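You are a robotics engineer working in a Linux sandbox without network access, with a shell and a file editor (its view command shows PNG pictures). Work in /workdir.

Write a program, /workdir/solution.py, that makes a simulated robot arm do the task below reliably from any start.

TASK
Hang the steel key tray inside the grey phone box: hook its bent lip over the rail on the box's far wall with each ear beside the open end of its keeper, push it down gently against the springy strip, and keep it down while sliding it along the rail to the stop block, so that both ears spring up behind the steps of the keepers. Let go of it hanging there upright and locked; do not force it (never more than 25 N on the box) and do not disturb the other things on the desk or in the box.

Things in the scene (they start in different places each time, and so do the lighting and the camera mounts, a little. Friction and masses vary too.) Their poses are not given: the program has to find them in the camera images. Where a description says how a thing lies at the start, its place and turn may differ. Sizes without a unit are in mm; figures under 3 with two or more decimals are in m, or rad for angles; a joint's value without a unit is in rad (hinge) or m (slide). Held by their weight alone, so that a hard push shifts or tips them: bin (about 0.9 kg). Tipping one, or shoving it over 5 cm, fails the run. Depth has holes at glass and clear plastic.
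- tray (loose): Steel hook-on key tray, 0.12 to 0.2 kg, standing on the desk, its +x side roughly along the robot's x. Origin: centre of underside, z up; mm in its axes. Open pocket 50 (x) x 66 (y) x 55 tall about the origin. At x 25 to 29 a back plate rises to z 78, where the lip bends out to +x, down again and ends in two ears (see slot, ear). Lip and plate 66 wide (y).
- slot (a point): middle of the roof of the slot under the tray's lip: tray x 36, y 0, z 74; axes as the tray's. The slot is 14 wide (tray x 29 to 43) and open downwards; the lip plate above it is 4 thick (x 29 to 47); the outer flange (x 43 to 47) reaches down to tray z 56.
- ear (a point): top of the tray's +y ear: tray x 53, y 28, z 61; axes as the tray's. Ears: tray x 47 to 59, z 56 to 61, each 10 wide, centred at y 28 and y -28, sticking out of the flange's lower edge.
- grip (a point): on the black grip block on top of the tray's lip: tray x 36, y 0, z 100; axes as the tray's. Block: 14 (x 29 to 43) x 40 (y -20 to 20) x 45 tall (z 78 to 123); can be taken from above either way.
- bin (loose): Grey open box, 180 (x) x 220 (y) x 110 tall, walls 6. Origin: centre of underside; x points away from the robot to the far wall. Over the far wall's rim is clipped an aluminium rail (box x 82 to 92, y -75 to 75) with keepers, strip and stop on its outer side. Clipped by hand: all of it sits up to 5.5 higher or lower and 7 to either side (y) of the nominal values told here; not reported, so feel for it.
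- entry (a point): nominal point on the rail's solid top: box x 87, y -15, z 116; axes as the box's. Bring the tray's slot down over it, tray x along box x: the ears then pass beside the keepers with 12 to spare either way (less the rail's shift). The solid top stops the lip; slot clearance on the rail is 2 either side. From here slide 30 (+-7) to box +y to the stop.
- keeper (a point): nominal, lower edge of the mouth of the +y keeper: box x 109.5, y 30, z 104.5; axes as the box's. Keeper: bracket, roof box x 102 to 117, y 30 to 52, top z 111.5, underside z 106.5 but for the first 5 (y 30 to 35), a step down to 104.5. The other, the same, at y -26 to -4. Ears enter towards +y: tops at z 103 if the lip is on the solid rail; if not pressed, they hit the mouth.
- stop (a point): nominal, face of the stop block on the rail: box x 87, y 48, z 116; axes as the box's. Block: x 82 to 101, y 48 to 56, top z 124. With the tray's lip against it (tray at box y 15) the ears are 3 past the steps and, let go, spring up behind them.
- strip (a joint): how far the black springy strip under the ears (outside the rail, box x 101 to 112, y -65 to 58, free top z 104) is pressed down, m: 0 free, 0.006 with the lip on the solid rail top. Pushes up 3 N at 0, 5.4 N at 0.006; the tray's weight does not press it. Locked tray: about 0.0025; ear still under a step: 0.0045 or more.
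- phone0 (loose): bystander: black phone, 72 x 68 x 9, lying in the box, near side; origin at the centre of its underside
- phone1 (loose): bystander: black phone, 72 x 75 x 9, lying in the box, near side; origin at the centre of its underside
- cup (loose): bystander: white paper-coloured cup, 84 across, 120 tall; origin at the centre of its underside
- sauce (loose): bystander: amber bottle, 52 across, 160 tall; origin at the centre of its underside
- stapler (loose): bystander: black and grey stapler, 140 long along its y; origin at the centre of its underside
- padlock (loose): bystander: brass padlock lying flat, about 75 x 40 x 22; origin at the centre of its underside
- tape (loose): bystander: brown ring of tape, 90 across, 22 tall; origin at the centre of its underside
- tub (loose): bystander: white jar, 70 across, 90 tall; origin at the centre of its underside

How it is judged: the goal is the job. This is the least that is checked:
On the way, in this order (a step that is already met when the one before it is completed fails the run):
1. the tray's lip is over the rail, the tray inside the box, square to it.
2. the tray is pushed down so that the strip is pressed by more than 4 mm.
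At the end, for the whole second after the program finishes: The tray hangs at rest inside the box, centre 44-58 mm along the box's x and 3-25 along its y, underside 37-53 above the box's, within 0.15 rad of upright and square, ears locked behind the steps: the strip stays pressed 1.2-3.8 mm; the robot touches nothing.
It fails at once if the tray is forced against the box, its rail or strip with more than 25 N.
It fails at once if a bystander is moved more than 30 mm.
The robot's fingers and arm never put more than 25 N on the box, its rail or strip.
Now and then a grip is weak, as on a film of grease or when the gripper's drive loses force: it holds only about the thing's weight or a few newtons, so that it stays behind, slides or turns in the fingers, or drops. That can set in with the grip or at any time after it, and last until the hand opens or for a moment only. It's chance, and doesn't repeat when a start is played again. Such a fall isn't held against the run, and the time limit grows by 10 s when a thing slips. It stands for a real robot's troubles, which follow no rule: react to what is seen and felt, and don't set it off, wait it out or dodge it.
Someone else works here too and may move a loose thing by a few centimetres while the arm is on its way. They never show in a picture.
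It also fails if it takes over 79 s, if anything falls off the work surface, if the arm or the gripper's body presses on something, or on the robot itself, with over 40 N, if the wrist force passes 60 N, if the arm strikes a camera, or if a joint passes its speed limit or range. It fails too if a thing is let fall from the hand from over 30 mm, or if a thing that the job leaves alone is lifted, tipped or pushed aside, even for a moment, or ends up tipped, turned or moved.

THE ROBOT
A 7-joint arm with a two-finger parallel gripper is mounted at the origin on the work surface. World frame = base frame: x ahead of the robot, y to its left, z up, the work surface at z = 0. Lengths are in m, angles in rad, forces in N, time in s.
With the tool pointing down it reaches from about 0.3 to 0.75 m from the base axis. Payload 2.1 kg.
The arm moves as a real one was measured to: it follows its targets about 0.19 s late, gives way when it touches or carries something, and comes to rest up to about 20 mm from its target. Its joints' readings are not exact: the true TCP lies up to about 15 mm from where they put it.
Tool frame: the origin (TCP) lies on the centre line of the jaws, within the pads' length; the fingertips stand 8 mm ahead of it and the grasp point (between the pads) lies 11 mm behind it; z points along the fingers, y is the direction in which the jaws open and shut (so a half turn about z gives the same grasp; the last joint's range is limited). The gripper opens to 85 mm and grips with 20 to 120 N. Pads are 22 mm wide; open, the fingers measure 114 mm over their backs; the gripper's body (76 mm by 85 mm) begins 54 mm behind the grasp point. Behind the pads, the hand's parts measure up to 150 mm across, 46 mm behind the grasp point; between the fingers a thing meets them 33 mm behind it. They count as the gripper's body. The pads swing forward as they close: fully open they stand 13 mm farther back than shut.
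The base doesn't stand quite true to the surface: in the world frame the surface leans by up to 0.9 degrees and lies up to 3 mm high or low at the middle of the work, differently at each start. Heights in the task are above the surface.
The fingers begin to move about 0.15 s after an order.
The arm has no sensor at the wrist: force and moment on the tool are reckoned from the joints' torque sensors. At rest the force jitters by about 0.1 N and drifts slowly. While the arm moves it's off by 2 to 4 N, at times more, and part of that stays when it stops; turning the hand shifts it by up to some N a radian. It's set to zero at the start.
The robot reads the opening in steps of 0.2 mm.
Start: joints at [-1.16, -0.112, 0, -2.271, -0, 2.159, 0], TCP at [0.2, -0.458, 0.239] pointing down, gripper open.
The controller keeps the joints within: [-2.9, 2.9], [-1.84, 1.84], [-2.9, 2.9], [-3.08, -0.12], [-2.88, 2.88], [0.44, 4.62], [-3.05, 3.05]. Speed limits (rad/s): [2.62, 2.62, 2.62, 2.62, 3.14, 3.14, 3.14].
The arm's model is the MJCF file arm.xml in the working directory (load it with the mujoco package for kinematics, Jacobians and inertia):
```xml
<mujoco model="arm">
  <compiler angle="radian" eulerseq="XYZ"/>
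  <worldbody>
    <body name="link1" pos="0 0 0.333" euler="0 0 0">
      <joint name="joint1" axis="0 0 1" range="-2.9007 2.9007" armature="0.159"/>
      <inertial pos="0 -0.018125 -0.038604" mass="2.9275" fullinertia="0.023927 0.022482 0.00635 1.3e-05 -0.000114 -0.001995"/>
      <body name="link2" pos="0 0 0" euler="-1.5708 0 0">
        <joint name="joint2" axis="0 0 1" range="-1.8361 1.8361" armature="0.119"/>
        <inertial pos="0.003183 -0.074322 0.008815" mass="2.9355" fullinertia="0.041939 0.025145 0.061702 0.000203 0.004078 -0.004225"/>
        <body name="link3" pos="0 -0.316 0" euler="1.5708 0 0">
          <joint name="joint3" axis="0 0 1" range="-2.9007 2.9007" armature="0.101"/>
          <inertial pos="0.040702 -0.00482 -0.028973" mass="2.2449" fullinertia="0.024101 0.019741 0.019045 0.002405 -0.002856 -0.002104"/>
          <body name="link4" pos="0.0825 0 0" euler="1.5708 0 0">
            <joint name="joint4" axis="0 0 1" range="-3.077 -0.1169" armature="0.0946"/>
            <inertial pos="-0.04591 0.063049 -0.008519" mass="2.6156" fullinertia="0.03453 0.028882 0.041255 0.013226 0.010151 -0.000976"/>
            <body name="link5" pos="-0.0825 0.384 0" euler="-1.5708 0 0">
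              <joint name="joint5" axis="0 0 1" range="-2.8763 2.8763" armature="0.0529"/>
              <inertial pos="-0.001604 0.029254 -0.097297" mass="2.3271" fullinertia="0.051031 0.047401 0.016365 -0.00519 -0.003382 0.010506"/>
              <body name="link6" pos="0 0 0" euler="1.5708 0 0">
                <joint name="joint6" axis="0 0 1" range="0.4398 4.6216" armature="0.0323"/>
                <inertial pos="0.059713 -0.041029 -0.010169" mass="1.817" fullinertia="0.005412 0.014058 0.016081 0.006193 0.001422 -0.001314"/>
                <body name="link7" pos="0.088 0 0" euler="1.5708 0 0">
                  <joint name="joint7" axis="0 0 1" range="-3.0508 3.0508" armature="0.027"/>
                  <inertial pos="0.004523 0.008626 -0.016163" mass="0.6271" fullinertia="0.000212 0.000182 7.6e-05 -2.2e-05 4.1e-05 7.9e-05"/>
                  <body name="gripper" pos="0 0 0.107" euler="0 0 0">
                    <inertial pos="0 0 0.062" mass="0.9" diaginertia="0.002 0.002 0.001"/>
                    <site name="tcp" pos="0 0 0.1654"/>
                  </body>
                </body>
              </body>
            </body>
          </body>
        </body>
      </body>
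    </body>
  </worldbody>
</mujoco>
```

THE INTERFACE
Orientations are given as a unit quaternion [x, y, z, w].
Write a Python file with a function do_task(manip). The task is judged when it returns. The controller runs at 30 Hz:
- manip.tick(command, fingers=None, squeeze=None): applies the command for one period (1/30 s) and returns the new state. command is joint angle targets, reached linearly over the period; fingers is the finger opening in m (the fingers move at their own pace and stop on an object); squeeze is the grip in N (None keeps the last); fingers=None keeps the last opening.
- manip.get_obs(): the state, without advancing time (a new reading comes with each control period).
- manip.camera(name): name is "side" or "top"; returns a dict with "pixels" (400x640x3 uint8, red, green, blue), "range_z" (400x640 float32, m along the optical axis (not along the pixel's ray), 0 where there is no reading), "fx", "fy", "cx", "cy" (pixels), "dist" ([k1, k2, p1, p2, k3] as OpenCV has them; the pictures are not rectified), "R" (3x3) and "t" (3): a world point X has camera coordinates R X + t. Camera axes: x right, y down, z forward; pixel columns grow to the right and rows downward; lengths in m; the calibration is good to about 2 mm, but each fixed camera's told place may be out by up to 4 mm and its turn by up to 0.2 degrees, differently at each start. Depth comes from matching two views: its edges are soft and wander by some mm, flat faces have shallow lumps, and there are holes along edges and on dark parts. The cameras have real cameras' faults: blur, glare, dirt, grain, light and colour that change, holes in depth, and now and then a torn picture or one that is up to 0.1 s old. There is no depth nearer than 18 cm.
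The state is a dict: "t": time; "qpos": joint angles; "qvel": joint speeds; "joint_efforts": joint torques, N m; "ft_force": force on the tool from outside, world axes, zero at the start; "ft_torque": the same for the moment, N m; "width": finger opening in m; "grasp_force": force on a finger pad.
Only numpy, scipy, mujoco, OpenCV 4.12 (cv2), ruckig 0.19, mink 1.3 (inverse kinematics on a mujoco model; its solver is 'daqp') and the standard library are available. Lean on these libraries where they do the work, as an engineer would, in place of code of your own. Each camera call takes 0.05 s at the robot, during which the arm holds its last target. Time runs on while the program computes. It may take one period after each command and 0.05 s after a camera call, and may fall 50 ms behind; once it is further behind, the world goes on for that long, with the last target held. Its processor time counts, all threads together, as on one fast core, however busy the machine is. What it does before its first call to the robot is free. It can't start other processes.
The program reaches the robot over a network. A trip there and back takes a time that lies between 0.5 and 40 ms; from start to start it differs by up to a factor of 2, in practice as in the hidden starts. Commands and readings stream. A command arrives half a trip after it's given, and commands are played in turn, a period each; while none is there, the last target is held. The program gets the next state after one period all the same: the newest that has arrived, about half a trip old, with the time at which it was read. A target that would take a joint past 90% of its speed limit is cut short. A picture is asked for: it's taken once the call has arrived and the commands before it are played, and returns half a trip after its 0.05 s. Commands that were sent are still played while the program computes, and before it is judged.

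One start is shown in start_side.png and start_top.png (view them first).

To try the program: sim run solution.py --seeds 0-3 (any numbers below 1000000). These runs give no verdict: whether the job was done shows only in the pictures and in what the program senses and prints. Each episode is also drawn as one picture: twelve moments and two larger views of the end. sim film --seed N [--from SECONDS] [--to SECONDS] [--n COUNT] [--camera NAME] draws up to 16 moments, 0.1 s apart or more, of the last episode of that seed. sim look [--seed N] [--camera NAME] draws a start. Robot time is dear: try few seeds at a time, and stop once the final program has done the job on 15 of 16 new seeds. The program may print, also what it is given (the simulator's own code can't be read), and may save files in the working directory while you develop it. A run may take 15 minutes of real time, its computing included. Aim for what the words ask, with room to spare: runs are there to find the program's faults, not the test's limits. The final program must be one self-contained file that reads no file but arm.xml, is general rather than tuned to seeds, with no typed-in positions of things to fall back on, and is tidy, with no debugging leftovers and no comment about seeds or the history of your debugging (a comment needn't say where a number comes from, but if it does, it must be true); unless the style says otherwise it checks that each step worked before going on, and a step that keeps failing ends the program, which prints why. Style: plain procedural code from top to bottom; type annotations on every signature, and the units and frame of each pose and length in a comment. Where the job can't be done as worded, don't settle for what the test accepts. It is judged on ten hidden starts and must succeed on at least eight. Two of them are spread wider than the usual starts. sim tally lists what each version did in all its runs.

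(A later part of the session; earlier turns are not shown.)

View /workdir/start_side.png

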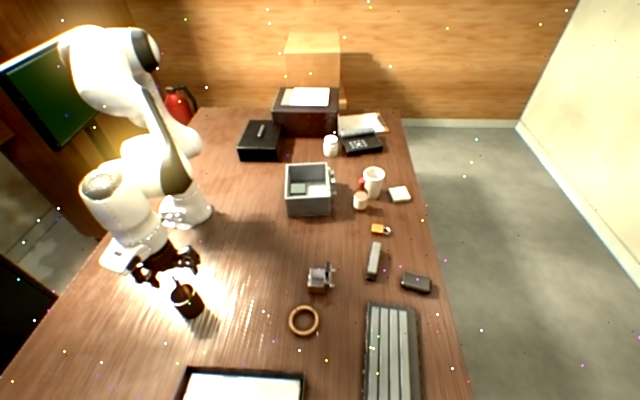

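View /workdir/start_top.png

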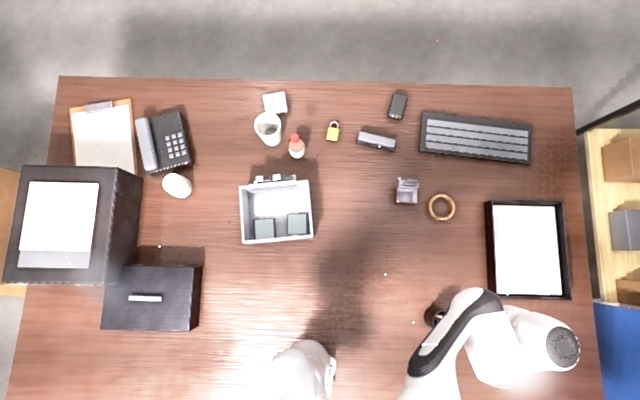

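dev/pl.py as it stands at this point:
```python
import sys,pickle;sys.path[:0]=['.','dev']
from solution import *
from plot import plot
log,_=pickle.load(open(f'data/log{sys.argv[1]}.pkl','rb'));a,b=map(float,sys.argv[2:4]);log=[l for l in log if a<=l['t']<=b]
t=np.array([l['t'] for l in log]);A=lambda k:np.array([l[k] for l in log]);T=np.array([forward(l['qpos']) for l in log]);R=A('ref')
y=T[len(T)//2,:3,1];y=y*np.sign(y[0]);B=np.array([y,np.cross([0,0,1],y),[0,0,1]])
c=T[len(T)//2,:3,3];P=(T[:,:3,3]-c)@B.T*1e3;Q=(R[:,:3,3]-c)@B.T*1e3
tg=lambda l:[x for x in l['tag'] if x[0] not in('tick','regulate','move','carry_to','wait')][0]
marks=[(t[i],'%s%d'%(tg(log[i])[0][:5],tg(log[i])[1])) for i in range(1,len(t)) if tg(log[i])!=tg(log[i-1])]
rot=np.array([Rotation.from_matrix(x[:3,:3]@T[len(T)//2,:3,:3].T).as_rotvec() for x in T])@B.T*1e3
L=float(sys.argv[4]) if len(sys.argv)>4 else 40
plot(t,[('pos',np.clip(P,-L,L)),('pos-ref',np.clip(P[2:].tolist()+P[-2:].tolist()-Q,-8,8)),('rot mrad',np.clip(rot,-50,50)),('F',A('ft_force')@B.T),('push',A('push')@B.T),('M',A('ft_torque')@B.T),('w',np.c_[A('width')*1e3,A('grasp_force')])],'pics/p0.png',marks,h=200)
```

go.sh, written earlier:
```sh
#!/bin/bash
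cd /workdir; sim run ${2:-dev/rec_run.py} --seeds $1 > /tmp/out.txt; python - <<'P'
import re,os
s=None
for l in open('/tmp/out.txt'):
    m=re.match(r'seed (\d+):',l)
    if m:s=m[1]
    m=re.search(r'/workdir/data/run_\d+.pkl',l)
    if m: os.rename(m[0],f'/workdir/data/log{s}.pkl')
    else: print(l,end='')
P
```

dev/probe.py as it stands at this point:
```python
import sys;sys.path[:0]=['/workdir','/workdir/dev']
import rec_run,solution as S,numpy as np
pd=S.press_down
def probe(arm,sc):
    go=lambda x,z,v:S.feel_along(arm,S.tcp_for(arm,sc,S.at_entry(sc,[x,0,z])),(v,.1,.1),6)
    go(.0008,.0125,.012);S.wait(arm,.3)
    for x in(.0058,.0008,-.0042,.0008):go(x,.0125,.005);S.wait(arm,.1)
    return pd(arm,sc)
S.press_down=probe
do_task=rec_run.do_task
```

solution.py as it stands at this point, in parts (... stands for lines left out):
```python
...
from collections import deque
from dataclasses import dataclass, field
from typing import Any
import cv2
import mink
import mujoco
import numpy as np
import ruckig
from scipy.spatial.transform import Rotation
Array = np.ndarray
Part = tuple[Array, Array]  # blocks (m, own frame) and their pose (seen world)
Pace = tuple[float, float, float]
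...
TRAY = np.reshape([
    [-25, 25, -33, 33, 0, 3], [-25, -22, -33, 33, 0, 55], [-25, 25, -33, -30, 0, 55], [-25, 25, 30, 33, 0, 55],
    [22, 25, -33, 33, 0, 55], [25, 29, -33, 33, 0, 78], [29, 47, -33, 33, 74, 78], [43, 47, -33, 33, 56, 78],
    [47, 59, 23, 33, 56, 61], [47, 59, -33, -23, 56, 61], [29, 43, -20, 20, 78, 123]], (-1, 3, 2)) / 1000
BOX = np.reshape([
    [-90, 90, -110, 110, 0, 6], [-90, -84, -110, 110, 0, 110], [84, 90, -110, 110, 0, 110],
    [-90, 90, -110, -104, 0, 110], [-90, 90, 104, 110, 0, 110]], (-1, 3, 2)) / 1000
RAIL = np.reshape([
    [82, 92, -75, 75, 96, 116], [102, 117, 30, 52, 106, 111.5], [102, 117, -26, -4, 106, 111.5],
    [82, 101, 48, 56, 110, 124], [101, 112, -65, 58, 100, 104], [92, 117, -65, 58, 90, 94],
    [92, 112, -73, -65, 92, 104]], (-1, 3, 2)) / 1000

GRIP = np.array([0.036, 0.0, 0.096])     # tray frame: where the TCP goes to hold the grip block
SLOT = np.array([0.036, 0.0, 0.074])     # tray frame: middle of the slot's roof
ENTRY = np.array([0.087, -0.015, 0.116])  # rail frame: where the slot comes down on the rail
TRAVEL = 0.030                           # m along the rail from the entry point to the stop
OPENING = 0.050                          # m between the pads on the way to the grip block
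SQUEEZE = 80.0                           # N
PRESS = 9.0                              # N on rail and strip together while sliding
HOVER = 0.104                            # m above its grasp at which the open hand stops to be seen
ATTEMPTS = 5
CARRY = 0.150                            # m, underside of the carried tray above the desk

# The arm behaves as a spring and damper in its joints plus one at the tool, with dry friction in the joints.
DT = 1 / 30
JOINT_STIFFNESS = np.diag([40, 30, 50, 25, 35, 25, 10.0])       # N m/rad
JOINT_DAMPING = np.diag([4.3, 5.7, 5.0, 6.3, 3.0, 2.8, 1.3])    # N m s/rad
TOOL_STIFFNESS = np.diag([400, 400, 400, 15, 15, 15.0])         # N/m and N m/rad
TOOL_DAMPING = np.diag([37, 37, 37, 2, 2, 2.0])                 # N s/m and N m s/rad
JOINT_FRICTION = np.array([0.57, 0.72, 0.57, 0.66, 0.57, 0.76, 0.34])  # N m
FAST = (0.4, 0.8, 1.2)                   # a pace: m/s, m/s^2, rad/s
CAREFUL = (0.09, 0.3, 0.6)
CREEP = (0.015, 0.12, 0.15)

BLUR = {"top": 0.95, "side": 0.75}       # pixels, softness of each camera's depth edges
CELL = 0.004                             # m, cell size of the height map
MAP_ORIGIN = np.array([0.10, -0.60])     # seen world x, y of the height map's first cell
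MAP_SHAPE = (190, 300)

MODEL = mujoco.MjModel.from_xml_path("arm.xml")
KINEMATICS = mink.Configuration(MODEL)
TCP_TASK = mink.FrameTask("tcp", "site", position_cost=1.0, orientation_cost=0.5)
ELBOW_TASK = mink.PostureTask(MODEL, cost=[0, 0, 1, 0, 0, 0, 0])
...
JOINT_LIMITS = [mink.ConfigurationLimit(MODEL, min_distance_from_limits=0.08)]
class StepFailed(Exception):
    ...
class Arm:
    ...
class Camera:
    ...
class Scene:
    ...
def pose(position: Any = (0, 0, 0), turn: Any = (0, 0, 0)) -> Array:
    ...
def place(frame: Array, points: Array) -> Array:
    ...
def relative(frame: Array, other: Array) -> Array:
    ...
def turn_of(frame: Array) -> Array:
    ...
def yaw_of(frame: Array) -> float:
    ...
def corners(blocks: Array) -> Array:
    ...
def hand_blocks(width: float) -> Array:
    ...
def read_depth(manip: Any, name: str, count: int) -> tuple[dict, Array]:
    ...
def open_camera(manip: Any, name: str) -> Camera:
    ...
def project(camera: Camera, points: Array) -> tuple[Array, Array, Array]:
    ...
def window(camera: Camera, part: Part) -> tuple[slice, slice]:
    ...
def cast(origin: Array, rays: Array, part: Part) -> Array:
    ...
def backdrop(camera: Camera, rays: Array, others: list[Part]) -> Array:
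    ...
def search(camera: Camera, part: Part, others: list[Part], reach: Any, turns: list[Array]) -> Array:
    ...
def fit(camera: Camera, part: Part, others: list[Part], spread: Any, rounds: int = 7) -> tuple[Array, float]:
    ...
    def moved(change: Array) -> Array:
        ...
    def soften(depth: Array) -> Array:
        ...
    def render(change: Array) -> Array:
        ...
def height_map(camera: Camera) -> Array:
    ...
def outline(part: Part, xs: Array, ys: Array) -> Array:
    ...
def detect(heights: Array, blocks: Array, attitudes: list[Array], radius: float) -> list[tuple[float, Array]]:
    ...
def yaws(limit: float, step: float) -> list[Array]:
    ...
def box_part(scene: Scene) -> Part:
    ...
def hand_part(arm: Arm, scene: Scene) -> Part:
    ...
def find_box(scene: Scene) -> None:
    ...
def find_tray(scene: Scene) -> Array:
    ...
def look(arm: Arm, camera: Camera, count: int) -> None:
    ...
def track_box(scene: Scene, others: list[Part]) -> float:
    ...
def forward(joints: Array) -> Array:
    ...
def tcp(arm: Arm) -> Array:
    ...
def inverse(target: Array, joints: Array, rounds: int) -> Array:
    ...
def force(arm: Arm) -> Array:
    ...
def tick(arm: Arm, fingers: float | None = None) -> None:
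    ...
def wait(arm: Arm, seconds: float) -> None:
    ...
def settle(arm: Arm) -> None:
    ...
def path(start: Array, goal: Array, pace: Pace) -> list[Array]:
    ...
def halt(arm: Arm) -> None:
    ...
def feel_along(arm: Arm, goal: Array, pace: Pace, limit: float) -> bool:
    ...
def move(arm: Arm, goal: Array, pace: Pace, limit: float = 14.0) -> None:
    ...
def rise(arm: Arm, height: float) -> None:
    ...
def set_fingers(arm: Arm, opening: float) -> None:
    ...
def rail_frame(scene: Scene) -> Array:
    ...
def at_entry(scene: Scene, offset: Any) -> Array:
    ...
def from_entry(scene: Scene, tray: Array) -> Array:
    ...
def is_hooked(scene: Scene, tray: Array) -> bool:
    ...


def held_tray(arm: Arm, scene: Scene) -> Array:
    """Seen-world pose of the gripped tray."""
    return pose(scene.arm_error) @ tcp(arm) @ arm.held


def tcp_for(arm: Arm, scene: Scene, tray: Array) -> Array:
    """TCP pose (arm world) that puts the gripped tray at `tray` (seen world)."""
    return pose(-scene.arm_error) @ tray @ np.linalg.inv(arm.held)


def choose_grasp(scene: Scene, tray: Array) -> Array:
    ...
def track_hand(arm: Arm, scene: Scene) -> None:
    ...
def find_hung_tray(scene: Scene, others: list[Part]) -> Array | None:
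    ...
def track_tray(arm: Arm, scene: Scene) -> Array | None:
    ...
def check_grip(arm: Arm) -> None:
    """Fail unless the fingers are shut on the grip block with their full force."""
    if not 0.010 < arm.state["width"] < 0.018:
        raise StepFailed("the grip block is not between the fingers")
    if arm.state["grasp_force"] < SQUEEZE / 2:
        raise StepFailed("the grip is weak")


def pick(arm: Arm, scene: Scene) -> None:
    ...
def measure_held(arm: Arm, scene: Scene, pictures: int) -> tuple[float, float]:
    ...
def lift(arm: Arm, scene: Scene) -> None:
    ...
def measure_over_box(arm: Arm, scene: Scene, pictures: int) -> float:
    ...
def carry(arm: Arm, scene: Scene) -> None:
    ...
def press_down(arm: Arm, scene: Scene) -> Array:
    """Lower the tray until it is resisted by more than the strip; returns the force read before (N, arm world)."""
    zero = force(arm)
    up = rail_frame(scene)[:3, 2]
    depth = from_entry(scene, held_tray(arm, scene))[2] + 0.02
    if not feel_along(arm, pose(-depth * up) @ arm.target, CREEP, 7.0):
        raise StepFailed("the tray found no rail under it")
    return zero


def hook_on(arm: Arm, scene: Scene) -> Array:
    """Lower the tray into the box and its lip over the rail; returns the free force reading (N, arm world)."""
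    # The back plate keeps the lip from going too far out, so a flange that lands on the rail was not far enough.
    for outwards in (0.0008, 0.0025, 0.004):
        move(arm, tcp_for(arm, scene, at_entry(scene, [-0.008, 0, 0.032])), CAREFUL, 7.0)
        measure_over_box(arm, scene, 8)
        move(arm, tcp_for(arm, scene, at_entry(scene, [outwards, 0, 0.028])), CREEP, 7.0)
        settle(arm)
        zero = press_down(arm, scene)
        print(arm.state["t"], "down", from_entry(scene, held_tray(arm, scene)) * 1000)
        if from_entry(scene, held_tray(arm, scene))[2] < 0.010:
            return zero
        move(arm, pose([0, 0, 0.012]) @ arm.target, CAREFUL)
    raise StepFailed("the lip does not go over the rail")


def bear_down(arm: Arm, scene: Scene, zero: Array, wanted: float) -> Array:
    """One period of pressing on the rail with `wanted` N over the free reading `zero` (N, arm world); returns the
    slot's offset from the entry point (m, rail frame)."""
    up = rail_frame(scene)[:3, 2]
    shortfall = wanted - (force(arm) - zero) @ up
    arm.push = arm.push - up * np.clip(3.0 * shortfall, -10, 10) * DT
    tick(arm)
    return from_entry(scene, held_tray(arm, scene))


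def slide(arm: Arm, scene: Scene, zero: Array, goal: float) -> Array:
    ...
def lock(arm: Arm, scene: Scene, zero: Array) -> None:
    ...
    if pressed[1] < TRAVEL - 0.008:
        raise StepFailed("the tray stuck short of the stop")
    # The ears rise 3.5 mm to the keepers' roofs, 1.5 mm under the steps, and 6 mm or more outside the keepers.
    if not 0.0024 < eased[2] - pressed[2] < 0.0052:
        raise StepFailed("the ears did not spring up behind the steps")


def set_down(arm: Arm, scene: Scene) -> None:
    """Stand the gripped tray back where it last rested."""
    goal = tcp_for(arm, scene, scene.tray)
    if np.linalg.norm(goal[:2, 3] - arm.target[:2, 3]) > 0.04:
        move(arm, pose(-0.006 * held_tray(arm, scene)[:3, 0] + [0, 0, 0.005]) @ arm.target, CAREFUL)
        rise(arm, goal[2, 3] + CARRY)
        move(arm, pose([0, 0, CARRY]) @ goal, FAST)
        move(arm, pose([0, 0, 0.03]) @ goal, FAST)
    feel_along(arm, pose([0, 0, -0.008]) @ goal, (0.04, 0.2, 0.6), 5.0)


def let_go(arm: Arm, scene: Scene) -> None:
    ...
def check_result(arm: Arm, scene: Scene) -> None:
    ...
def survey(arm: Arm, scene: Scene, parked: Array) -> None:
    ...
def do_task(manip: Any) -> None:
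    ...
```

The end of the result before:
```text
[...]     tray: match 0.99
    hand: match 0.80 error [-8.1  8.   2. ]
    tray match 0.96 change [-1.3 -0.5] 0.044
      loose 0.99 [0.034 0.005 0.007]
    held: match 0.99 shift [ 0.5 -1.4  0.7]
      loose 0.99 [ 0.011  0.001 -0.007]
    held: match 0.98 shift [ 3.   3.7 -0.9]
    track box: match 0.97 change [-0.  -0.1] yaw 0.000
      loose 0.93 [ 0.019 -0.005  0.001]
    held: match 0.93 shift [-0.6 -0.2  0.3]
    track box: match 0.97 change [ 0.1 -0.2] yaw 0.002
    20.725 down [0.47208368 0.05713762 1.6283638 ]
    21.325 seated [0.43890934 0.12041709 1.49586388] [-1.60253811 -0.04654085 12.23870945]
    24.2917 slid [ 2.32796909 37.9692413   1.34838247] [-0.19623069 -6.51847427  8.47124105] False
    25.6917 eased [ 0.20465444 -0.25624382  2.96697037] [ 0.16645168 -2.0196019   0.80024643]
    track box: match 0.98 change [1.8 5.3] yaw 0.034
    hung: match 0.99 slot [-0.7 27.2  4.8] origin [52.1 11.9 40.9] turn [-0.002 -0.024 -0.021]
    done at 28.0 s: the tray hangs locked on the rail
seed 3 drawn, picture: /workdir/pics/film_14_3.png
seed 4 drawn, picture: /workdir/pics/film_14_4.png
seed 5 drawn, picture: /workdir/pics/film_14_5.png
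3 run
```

```bash
cd /workdir; python dev/pl.py 3 19 31; cp pics/p0.png pics/p1.png; python dev/pl.py 5 16 28
```

View /workdir/pics/p1.png

View /workdir/pics/p0.png

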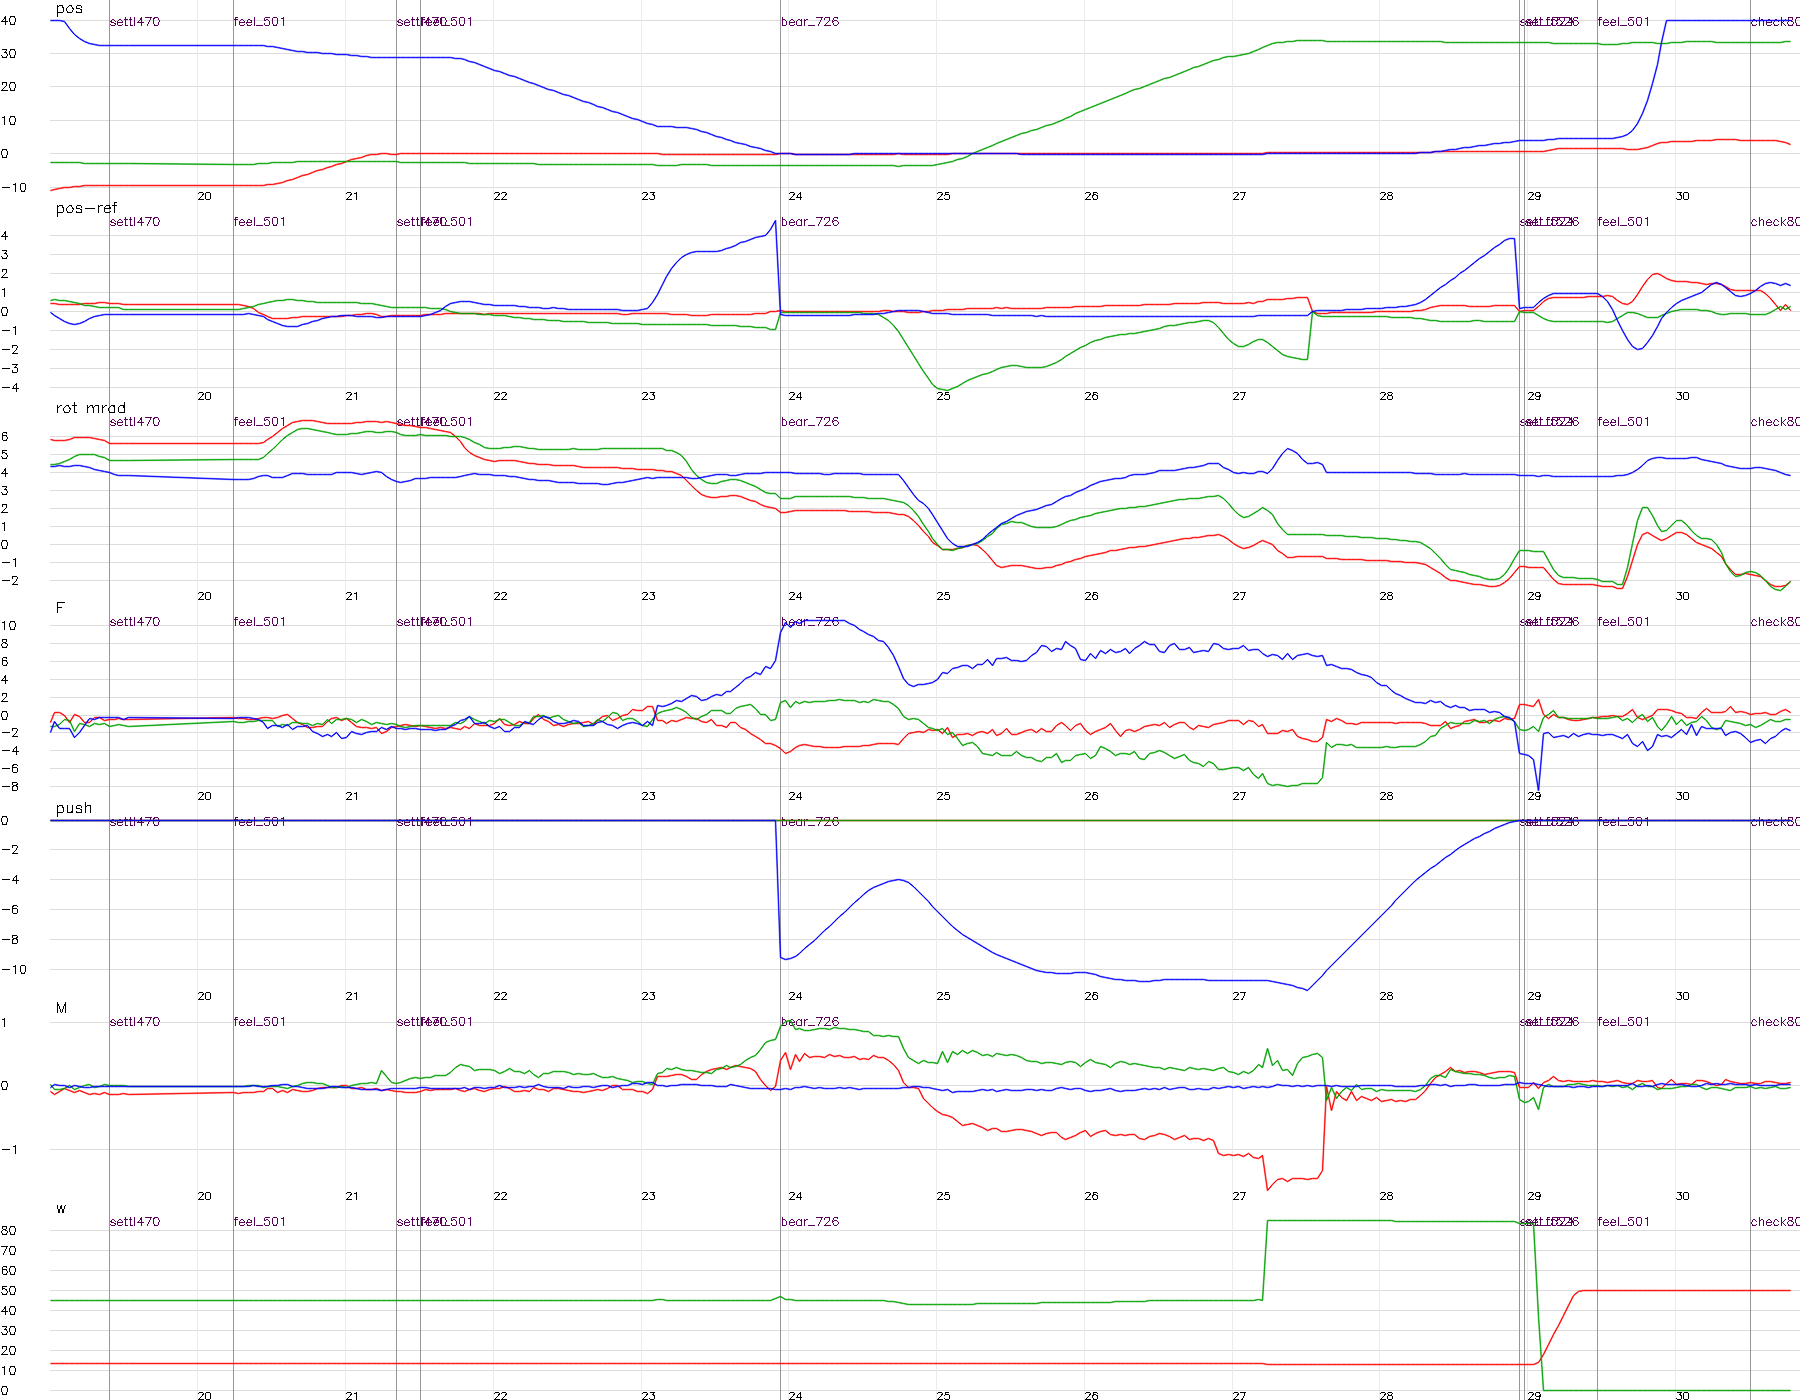

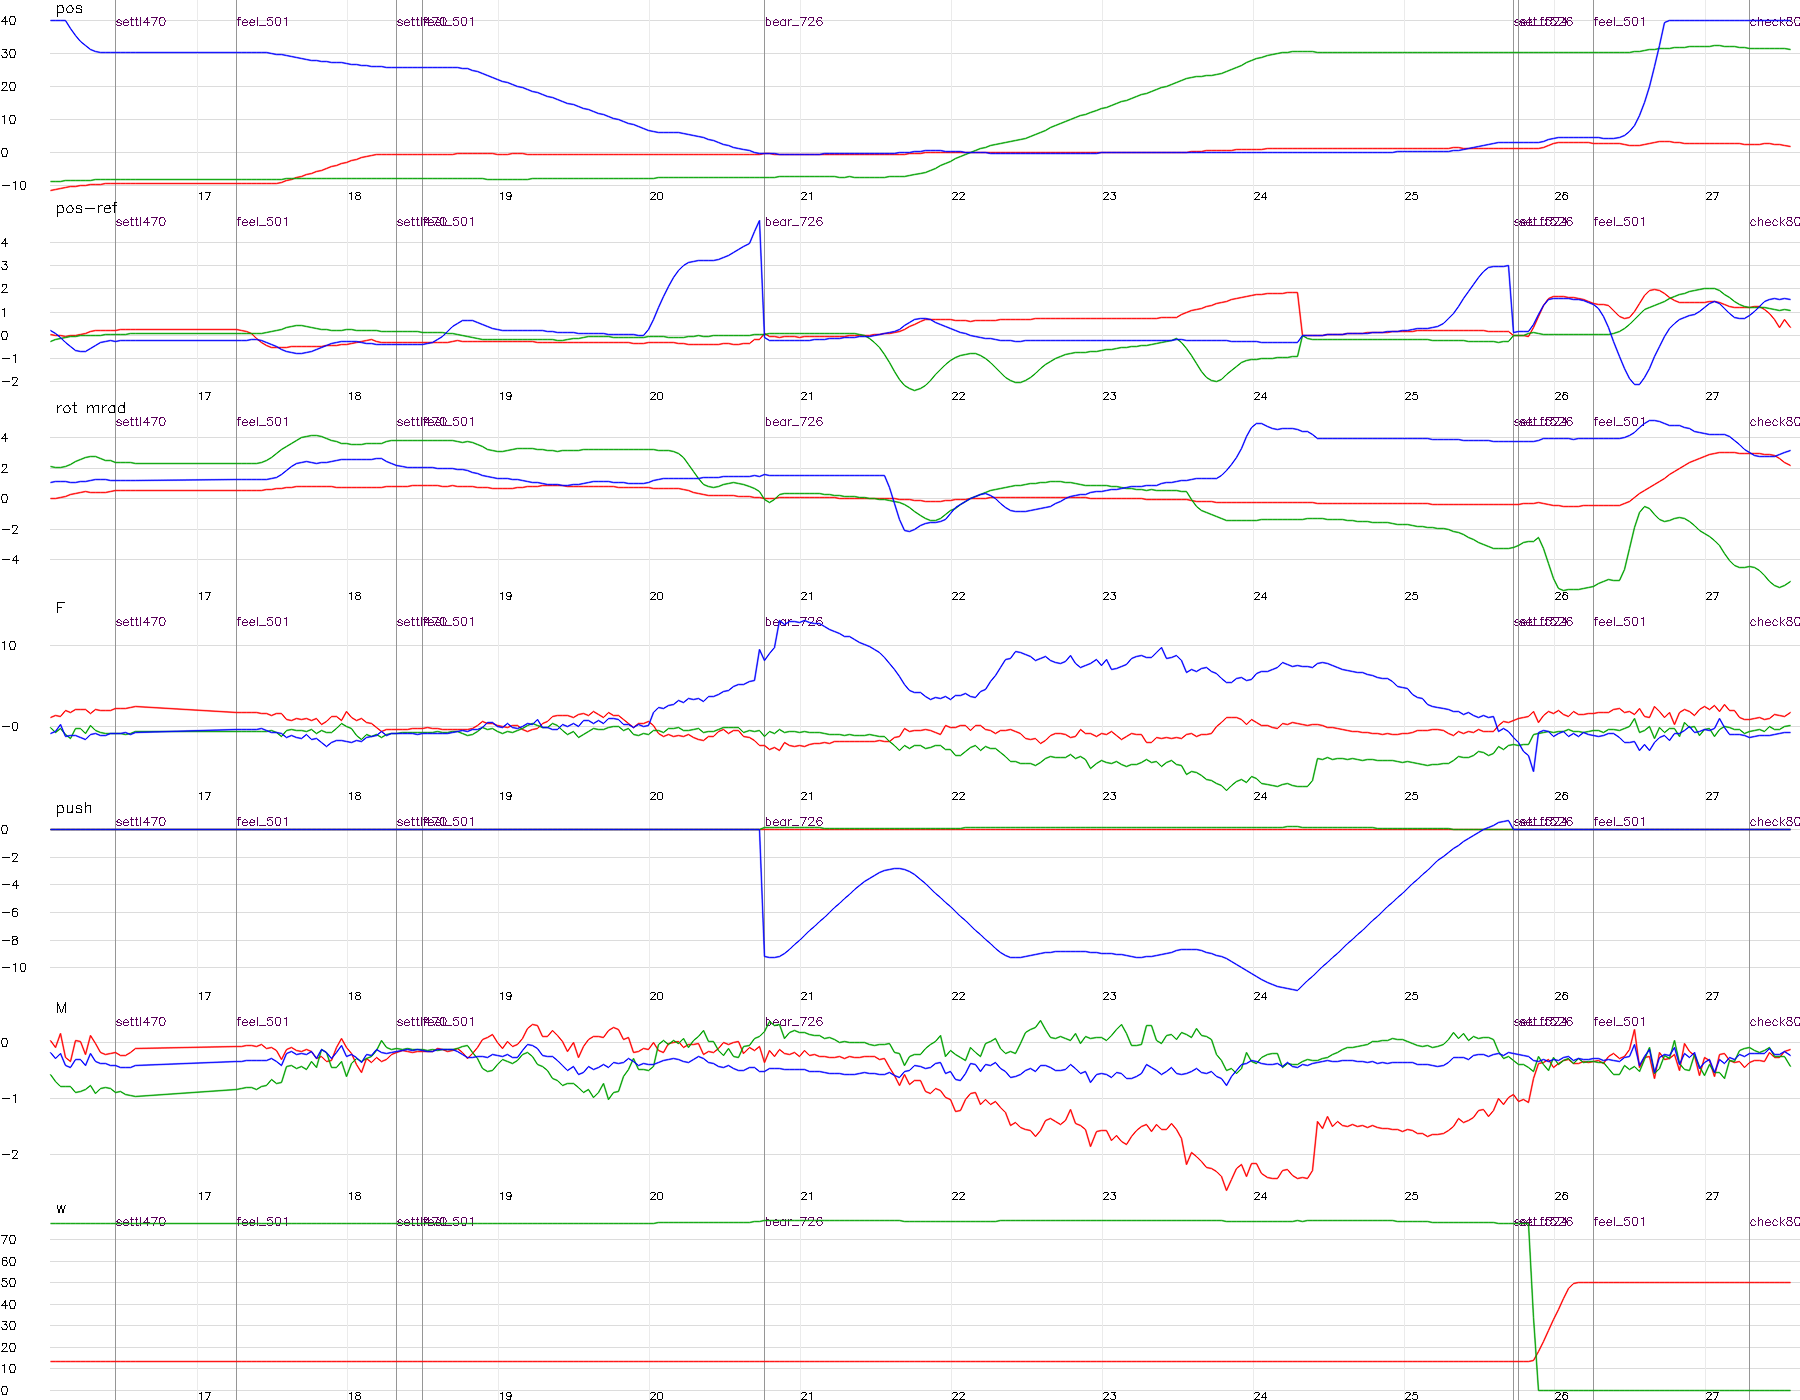

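```bash
cd /workdir; cat > dev/ed.py <<'E'
s=open('/workdir/solution.py').read()
def rep(a,b):
    global s
    assert s.count(a)==1,(s.count(a),a);s=s.replace(a,b)
def between(a,b,new):
    global s
    i=s.index(a);j=s.index(b,i) if b else len(s);s=s[:i]+new+s[j:]
def save(): open('/workdir/solution.py','w').write(s)
E
python - <<'E'
import sys;sys.path.insert(0,'dev')
from ed import *
rep("PRESS = 9.0 ","PRESS = 9.5 ")
rep("SQUEEZE / 2:","0.75 * SQUEEZE:")
rep("CREEP = (0.015, 0.12, 0.15)\n","CREEP = (0.015, 0.12, 0.15)\nSLIDE = (0.011, 0.12, 0.15)\n")
between('def bear_down(','def set_down(','''def slide(arm: Arm, scene: Scene, zero: Array, goal: float) -> None:
    """Slide the pressed tray along the rail to `goal` (m from the entry point), or until something holds it up.

    The box itself slides under little more force than the tray does, so an obstacle is told by the loss of speed.
    `zero` is the free force reading (N, arm world).
    """
    along = rail_frame(scene)[:3, 1]
    start, bias, recent = held_slot(arm, scene)[1], arm.bias, deque(maxlen=5)
    for target in path(arm.target, pose((goal - start) * along) @ arm.target, SLIDE):
        arm.target = target
        tick(arm)
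        recent.append(held_slot(arm, scene)[1])
        stalled = abs(recent[-1] - start) > 0.005 and np.ptp(recent) < 0.3 * SLIDE[0] * 4 * DT
        if stalled or abs((force(arm) - zero) @ along) > 10:
            break
    print(arm.state["t"], "slid", held_slot(arm, scene) * 1000, force(arm) - zero, stalled)
    halt(arm)
    arm.bias = bias


def ease_off(arm: Arm, scene: Scene, zero: Array) -> float:
    """Stop pressing until the force is back at its free reading `zero` (N, arm world); returns the tray's rise, m."""
    up = rail_frame(scene)[:3, 2]
    start = held_slot(arm, scene)[2]
    arm.soft = np.array([up])
    while arm.push @ up < 4.0 and (arm.push @ up < -2.0 or (force(arm) - zero) @ up > 0.0):
        arm.push = arm.push + up * (10.0 if arm.push @ up < -3.0 else 5.0) * DT
        tick(arm)
    wait(arm, 0.15)
    print(arm.state["t"], "eased", (held_slot(arm, scene)[2] - start) * 1000, force(arm) - zero, arm.push[2])
    return held_slot(arm, scene)[2] - start


def lock(arm: Arm, scene: Scene, zero: Array) -> None:
    """Press the hooked tray onto the rail, slide it to the stop, and feel the ears spring up behind the steps.

    `zero` is the free force reading (N, arm world).
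    """
    across, _, up = rail_frame(scene)[:3, :3].T
    for _ in range(2):
        arm.soft, arm.push = np.array([across, up]), -PRESS * up
        wait(arm, 0.5)
        print(arm.state["t"], "seated", held_slot(arm, scene) * 1000, force(arm) - zero)
        check_grip(arm)
        if abs(held_slot(arm, scene)[2]) > 0.0065:
            raise StepFailed("the pressed tray is not at the height of the rail")
        if held_slot(arm, scene)[1] > 0.004:  # a run-up is needed to tell the stop from the friction at the start
            slide(arm, scene, zero, held_slot(arm, scene)[1] - 0.011)
        slide(arm, scene, zero, TRAVEL + 0.008)
        # The ears rise 3.5 mm to the keepers' roofs, 1.5 mm under the steps, and 6 mm outside the keepers.
        sprung = 0.0021 < ease_off(arm, scene, zero) < 0.0052
        if sprung and held_slot(arm, scene)[1] > TRAVEL - 0.007:
            return
    raise StepFailed("the ears did not get behind the steps")


''')
rep('def tcp_for(','''def held_slot(arm: Arm, scene: Scene) -> Array:
    """Offset (m, rail frame) from the entry point of the gripped tray's slot."""
    return from_entry(scene, held_tray(arm, scene))


def tcp_for(''')
import ed
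i=ed.s.index('def tcp_for(');ed.s=ed.s[:i]+ed.s[i:].replace("from_entry(scene, held_tray(arm, scene))","held_slot(arm, scene)")
save()
import pickle
log,_=pickle.load(open('data/log3.pkl','rb'));print([(round(l['t'],1),round(l['grasp_force'])) for l in log[::15]])
E
cat > dev/fault1.py <<'E'
import sys;sys.path[:0]=['/workdir','/workdir/dev']
import probe,solution as S,numpy as np
cg=S.check_grip;sl=S.slide;n=[0,0]
def check(arm):
    if arm.soft.size and not n[0]:
        n[0]=1;S.press_down=probe.pd;raise S.StepFailed('INJECTED weak grip')
    cg(arm)
def slide(arm,sc,z,goal):
    if not n[1]:
        n[1]=1;sl(arm,sc,z,.022);raise S.StepFailed('INJECTED under step')
    sl(arm,sc,z,goal)
S.check_grip=check;S.slide=slide
do_task=probe.do_task
E
dev/go.sh 6-9 dev/fault1.py
```

```text
[(0.0, 0), (1.8, 0), (2.3, 0), (2.8, 0), (3.3, 0), (3.8, 0), (4.3, 0), (4.8, 0), (5.7, 0), (6.2, 0), (6.7, 0), (7.2, 0), (8.1, 0), (8.6, 0), (9.1, 0), (9.6, 0), (10.1, 0), (10.6, 80), (11.1, 45), (11.6, 45), (12.4, 45), (12.9, 45), (13.4, 45), (13.9, 45), (14.4, 45), (14.9, 45), (15.4, 45), (15.9, 45), (16.4, 45), (17.4, 45), (17.9, 45), (18.4, 45), (18.9, 45), (19.4, 45), (20.5, 45), (21.0, 45), (21.5, 45), (22.0, 45), (22.5, 45), (23.0, 45), (23.5, 45), (24.0, 45), (24.5, 45), (25.0, 43), (25.5, 44), (26.0, 44), (26.5, 45), (27.0, 45), (27.5, 85), (28.0, 85), (28.5, 85), (29.0, 84), (29.5, 0), (30.0, 0), (30.5, 0)]
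seed 6: ran (53.52 s, 1.63 s of it while the program computed)
  peaks (forces smoothed over 0.04 s; joint_speed as a share of its limit): {'wrist_N': 12.26, 'joint_speed': 0.43}
  printed:
    box: match 0.95 0.98 yaw -0.071 -0.081
    rail [[0.0, -3.5, 2.2], [-0.0, -2.4, 3.0]]
    hung: match 0.22 slot [  9.2  44.6 -31.8] origin [69.5 25.4  9. ] turn [ 0.002 -0.123  0.044]
    tray: match 0.98
    hand: match 0.74 error [-2.  13.  -2.3]
    tray match 0.99 change [ 0.8 -3.1] -0.014
      loose 0.98 [-0.034  0.019  0.021]
    held: match 0.97 shift [-0.9 -0.7  0.3]
      loose 1.01 [0.002 0.025 0.006]
    held: match 0.99 shift [-3.2 -4.1  0.4]
    track box: match 0.97 change [ 0. -0.] yaw -0.004
      loose 0.95 [ 0.001  0.019 -0.013]
    held: match 0.93 shift [ 0.3 -0.2 -0.3]
    track box: match 0.97 change [0.1 0.5] yaw 0.000
    26.2917 down [ 0.27841804 -0.12840605  2.63739475]
    26.7917 seated [-0.01259131 -0.27799812  2.36277912] [-2.4407169  -0.26269241 12.83327747]
    at 26.8 s: INJECTED weak grip
    hand: match 0.86 error [-6.1 10.2  0. ]
    track box: match 0.96 change [-2.5 -0.3] yaw 0.017
    hung: match 0.98 slot [-3.9 -0.3  7. ] origin [ 53.9 -16.3  48.6] turn [ 0.036 -0.091  0.024]
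      loose 0.96 [0.024 0.013 0.011]
    held: match 0.96 shift [-0.5  0.  -0.7]
    track box: match 0.97 change [-0.8 -0.5] yaw 0.012
    35.2917 seated [ 0.29123509 -0.28299571  0.02166662] [-2.74447556 -0.61399983 10.02203081]
    37.625 slid [ 0.20860274 22.06002821  0.14763392] [-1.08558913 -3.85731907  7.61952388] False
    at 37.6 s: INJECTED under step
    hand: match 0.88 error [-5.3  9.1 -0.6]
    track box: match 0.98 change [-0.7 -0.1] yaw 0.009
    hung: match 0.97 slot [-0.6 22.8  3.5] origin [52.1  5.6 47.3] turn [ 0.03  -0.022  0.043]
      loose 0.97 [ 0.036 -0.013  0.028]
    held: match 0.98 shift [-0.9 -1.1 -1.8]
    track box: match 0.98 change [-0.3  0.2] yaw 0.003
    44.925 seated [ 1.34393054e-01  2.17337305e+01 -1.01884823e-02] [-1.43362267  0.36005478  8.82036717]
    46.2583 slid [ 0.74647147 12.92982127 -0.06534448] [-1.9686722   5.06657981  8.69241874] False
    48.025 slid [8.40817793e-01 2.82141372e+01 2.69089756e-02] [-1.16968311 -4.51824099  9.50006174] True
    49.725 eased 3.276103228854743 [-1.1228512  -1.42870261 -0.92283503] 1.6665983863377745
    track box: match 0.99 change [-0.3 -0.2] yaw -0.000
    hung: match 0.97 slot [-1.2 29.5  4.5] origin [54.1 12.2 47.2] turn [ 0.037 -0.057  0.061]
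    done at 52.1 s: the tray hangs locked on the rail
seed 7: ran (53.2 s, 1.74 s of it while the program computed)
  peaks (forces smoothed over 0.04 s; joint_speed as a share of its limit): {'wrist_N': 11.87, 'joint_speed': 0.37}
  printed:
    box: match 0.90 0.98 yaw -0.163 -0.163
    rail [[0.0, -5.4, 1.3], [-0.0, -7.2, 2.5]]
    hung: match 0.16 slot [  4.3  26.9 -54.4] origin [ 62.7   2.8 -13.6] turn [-0.025 -0.098  0.026]
    tray: match 1.00
    hand: match 0.82 error [-9.8  7.9 -2.6]
    tray match 0.96 change [0.6 0.7] -0.011
      loose 0.97 [-0.021  0.014  0.013]
    held: match 0.96 shift [-1.8  0.5 -0.1]
      loose 0.98 [-0.001  0.013  0.003]
    held: match 0.97 shift [ 5.3  2.6 -0.1]
    track box: match 0.98 change [-0.1 -0.2] yaw -0.002
      loose 0.96 [-0.016  0.013  0.008]
    held: match 0.94 shift [-0.6 -1.8  0.9]
    track box: match 0.98 change [ 0.3 -0. ] yaw -0.004
    26.6 down [ 1.00427966 -0.16598356  2.46231342]
    27.1 seated [ 0.76927787 -0.16024106  2.26119939] [-1.31502119  1.40011684 12.13575201]
    at 27.1 s: INJECTED weak grip
    hand: match 0.74 error [-5.2  8.5 -0.3]
    track box: match 0.97 change [-0.5 -1. ] yaw 0.027
    hung: match 0.98 slot [-3.5 -0.9  6.9] origin [ 52.2 -22.9  48.7] turn [-0.018 -0.063 -0.018]
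      loose 0.98 [-0.021  0.028  0.017]
    held: match 0.97 shift [-1.  -0.2  1.3]
    track box: match 0.98 change [-0.2 -0.2] yaw -0.002
    35.025 seated [ 0.21991733 -1.04125735  2.09193968] [-0.77751301 -0.33432873  7.26826044]
    37.425 slid [ 0.85710083 21.24724012  2.06692231] [-1.50843235 -3.60488079  8.74338117] False
    at 37.4 s: INJECTED under step
    hand: match 0.77 error [-4.9  8.1 -1.3]
    track box: match 0.99 change [-0.2  0.1] yaw 0.001
    hung: match 0.99 slot [ 0.4 21.7  3.2] origin [52.1 -1.2 46.8] turn [-0.021 -0.009  0.   ]
      loose 0.98 [-0.024  0.035  0.027]
    held: match 0.97 shift [-0.9 -1.  -0.4]
    track box: match 0.98 change [-0.  0.] yaw -0.006
    44.4917 seated [ 0.21532552 20.78607446  1.21183878] [-1.71952386  0.12189542  9.56321997]
    45.825 slid [ 1.16619008 11.37203827  1.24399675] [0.01692955 5.34725876 8.07400672] False
    47.6583 slid [ 1.46521964 27.76405149  1.19235712] [-1.39746782 -3.20541832  8.96210649] True
    49.3917 eased 3.640147025833623 [-0.6811465   0.04045524 -0.20243628] 1.833163268383865
    track box: match 0.98 change [0.1 0.2] yaw 0.002
    hung: match 0.98 slot [-0.2 29.6  5. ] origin [52.2  6.3 48.3] turn [-0.017 -0.018  0.023]
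    done at 51.7 s: the tray hangs locked on the rail
seed 8: ran (63.48 s, 1.78 s of it while the program computed)
  peaks (forces smoothed over 0.04 s; joint_speed as a share of its limit): {'wrist_N': 11.53, 'joint_speed': 0.48}; upsets: ['tray was moved 16 mm at 4.5 s']
  printed:
    box: match 0.94 0.97 yaw 0.168 0.177
    rail [[0.0, 2.7, 2.3], [-0.0, -1.8, 2.2]]
    hung: match 0.14 slot [ 11.3  26.6 -30.2] origin [72.5 -0.9 11. ] turn [-0.189 -0.137 -0.043]
    tray: match 0.99
    hand: match 0.68 error [-1.6  7.  -5.3]
    tray match 0.99 change [0.4 1.6] 0.045
      loose 0.97 [0.01  0.015 0.011]
    held: match 0.96 shift [-0.8 13.7 -0.1]
    at 8.8 s: the tray did not follow the hand
    hand: match 0.65 error [-2.1  6.1 -2.4]
    tray match 0.98 change [-0.5  3.3] -0.026
      loose 0.96 [-0.017  0.037  0.026]
    held: match 0.93 shift [-0.4 -0.7 -0. ]
      loose 1.0 [0.032 0.033 0.089]
    held: match 1.03 shift [-7.4 -3.4  1.8]
    track box: match 0.96 change [-0.4  0. ] yaw 0.001
      loose 0.95 [0.    0.044 0.034]
    held: match 0.95 shift [ 0.2 -0.3 -1. ]
    track box: match 0.94 change [0.8 0.1] yaw -0.000
    35.15 down [0.40083942 0.07322272 3.03822573]
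    35.65 seated [0.47072099 0.02930353 2.48027775] [-1.74419982 -0.88672583 11.99450378]
    at 35.6 s: INJECTED weak grip
    hand: match 0.87 error [-8.1  2.2 -3.4]
    track box: match 0.95 change [-0.3 -0.7] yaw 0.010
    hung: match 0.97 slot [-2.6  1.4  8.6] origin [ 53.3 -14.4  50.6] turn [-0.02  -0.065 -0.007]
      loose 0.97 [-0.033 -0.02   0.002]
    held: match 0.94 shift [-1.  -1.   0.7]
    track box: match 0.97 change [ 0.1 -0.8] yaw 0.001
    44.1417 seated [-0.58930266  1.2009812   3.20144872] [-1.81984265 -0.62127328 10.1738824 ]
    46.3417 slid [ 1.1258058  21.49115425  3.33975051] [ 1.53270848 -3.25347936  6.61712914] False
    at 46.3 s: INJECTED under step
    hand: match 0.87 error [-6.6  2.7 -6. ]
    track box: match 0.97 change [-0.4  0. ] yaw 0.007
    hung: match 0.98 slot [ 1.1 22.2  3.5] origin [53.6  4.8 47.1] turn [-0.032 -0.021  0.013]
      loose 0.96 [-0.021 -0.01   0.048]
    held: match 0.93 shift [-2.1 -2.1  0.3]
    track box: match 0.95 change [-0.4 -0.2] yaw 0.005
    54.4833 seated [-1.12645933 20.16294534  2.39202858] [-2.74485014 -1.97157244  8.23960003]
    55.8167 slid [ 0.79458463 10.94897676  2.31332816] [-3.70811134  3.28767376  7.92576444] False
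    58.1167 slid [-5.38798653e-03  3.18785068e+01  2.46476181e+00] [-1.2369803  -7.29799788  7.94887224] True
    59.7167 eased 2.5435923457431953 [-2.75016358 -4.33631107  0.18987369] 1.166628205357348
    track box: match 0.97 change [ 0.5 -0.1] yaw 0.005
    hung: match 0.97 slot [-0.8 33.4  5.2] origin [53.1 16.5 48.2] turn [-0.02  -0.038  0.027]
    done at 62.0 s: the tray hangs locked on the rail
seed 9: ran (55.77 s, 1.78 s of it while the program computed)
  peaks (forces smoothed over 0.04 s; joint_speed as a share of its limit): {'wrist_N': 11.96, 'joint_speed': 0.36}; upsets: ['tray was moved 22 mm at 3.5 s']
  printed:
    box: match 0.92 0.95 yaw 0.162 0.166
    rail [[0.0, 5.7, -3.9], [0.0, 4.8, -4.5]]
    hung: match 0.12 slot [ 17.9  63.6 -49.6] origin [ 79.3  56.4 -16. ] turn [ 0.051 -0.137  0.044]
    tray: match 0.98
    hand: match 0.79 error [-9.3 10.7 -3.2]
    tray match 0.96 change [-20.3  -9.3] 0.028
    hand: match 0.82 error [-9.7 11.5 -3.6]
    tray match 0.95 change [ 0.3 -0.5] 0.015
      loose 0.98 [0.    0.033 0.052]
    held: match 0.97 shift [-2.2 -0.1 -0.1]
      loose 0.99 [0.014 0.015 0.033]
    held: match 1.01 shift [ 5.2  0.9 -0.2]
    track box: match 0.98 change [ 0.7 -0.1] yaw 0.001
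      loose 0.97 [ 0.015 -0.     0.057]
    held: match 0.95 shift [-0.5  0.1 -0. ]
    track box: match 0.95 change [ 0.1 -0. ] yaw 0.000
    27.1667 down [0.68340339 0.2529728  1.97244587]
    27.6667 seated [0.4953857  0.43004247 0.01536701] [-0.4106748   1.50481942 11.63562454]
    at 27.7 s: INJECTED weak grip
    hand: match 0.75 error [-5.1 14.  -7.7]
    track box: match 0.96 change [-1.  -0.7] yaw 0.022
    hung: match 0.97 slot [-3.3  1.1  4.9] origin [ 53.2 -10.5  40.3] turn [-0.    -0.073  0.055]
      loose 0.96 [-0.022 -0.005  0.051]
    held: match 0.97 shift [-1.4 -1.5  0.3]
    track box: match 0.96 change [-0.8 -0.5] yaw 0.012
    36.125 seated [-0.56884355 -0.85983385 -0.73900215] [-2.9862252   1.26518095 10.00417733]
    38.525 slid [ 1.59778106 21.5649858  -0.85216551] [ 0.59741002 -3.01502209  7.34947434] False
    at 38.5 s: INJECTED under step
    hand: match 0.74 error [-6.2 12.2 -4.6]
    track box: match 0.98 change [-0.  -0.3] yaw 0.004
    hung: match 0.99 slot [-0.1 22.7  1. ] origin [51.7 10.4 38.5] turn [-0.025 -0.011  0.018]
      loose 0.97 [-0.021  0.009  0.053]
    held: match 0.96 shift [-1.7 -2.5  0. ]
    track box: match 0.96 change [-0.  -0.3] yaw 0.001
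    46.3083 seated [-0.93391842 20.34916793 -0.56737232] [-1.49252529 -0.11787203 10.15290274]
    47.6417 slid [-0.33607697  9.65882255 -0.48306034] [-1.7763842   2.83330456  9.22662678] False
    50.0083 slid [ 0.14604841 31.29299091 -0.64259409] [-1.73445789 -5.38177662  9.72967775] True
    51.975 eased 3.856263864419021 [-0.87680257 -0.83275717 -3.12002038] 2.999742238239516
    track box: match 0.98 change [0.2 0.4] yaw 0.003
    hung: match 0.98 slot [-0.4 31.9  2. ] origin [51.2 21.  39.5] turn [-0.002 -0.008  0.027]
    done at 54.3 s: the tray hangs locked on the rail
seed 6 drawn, picture: /workdir/pics/film_18_6.png
seed 7 drawn, picture: /workdir/pics/film_18_7.png
seed 8 drawn, picture: /workdir/pics/film_18_8.png
seed 9 drawn, picture: /workdir/pics/film_18_9.png
4 run
```

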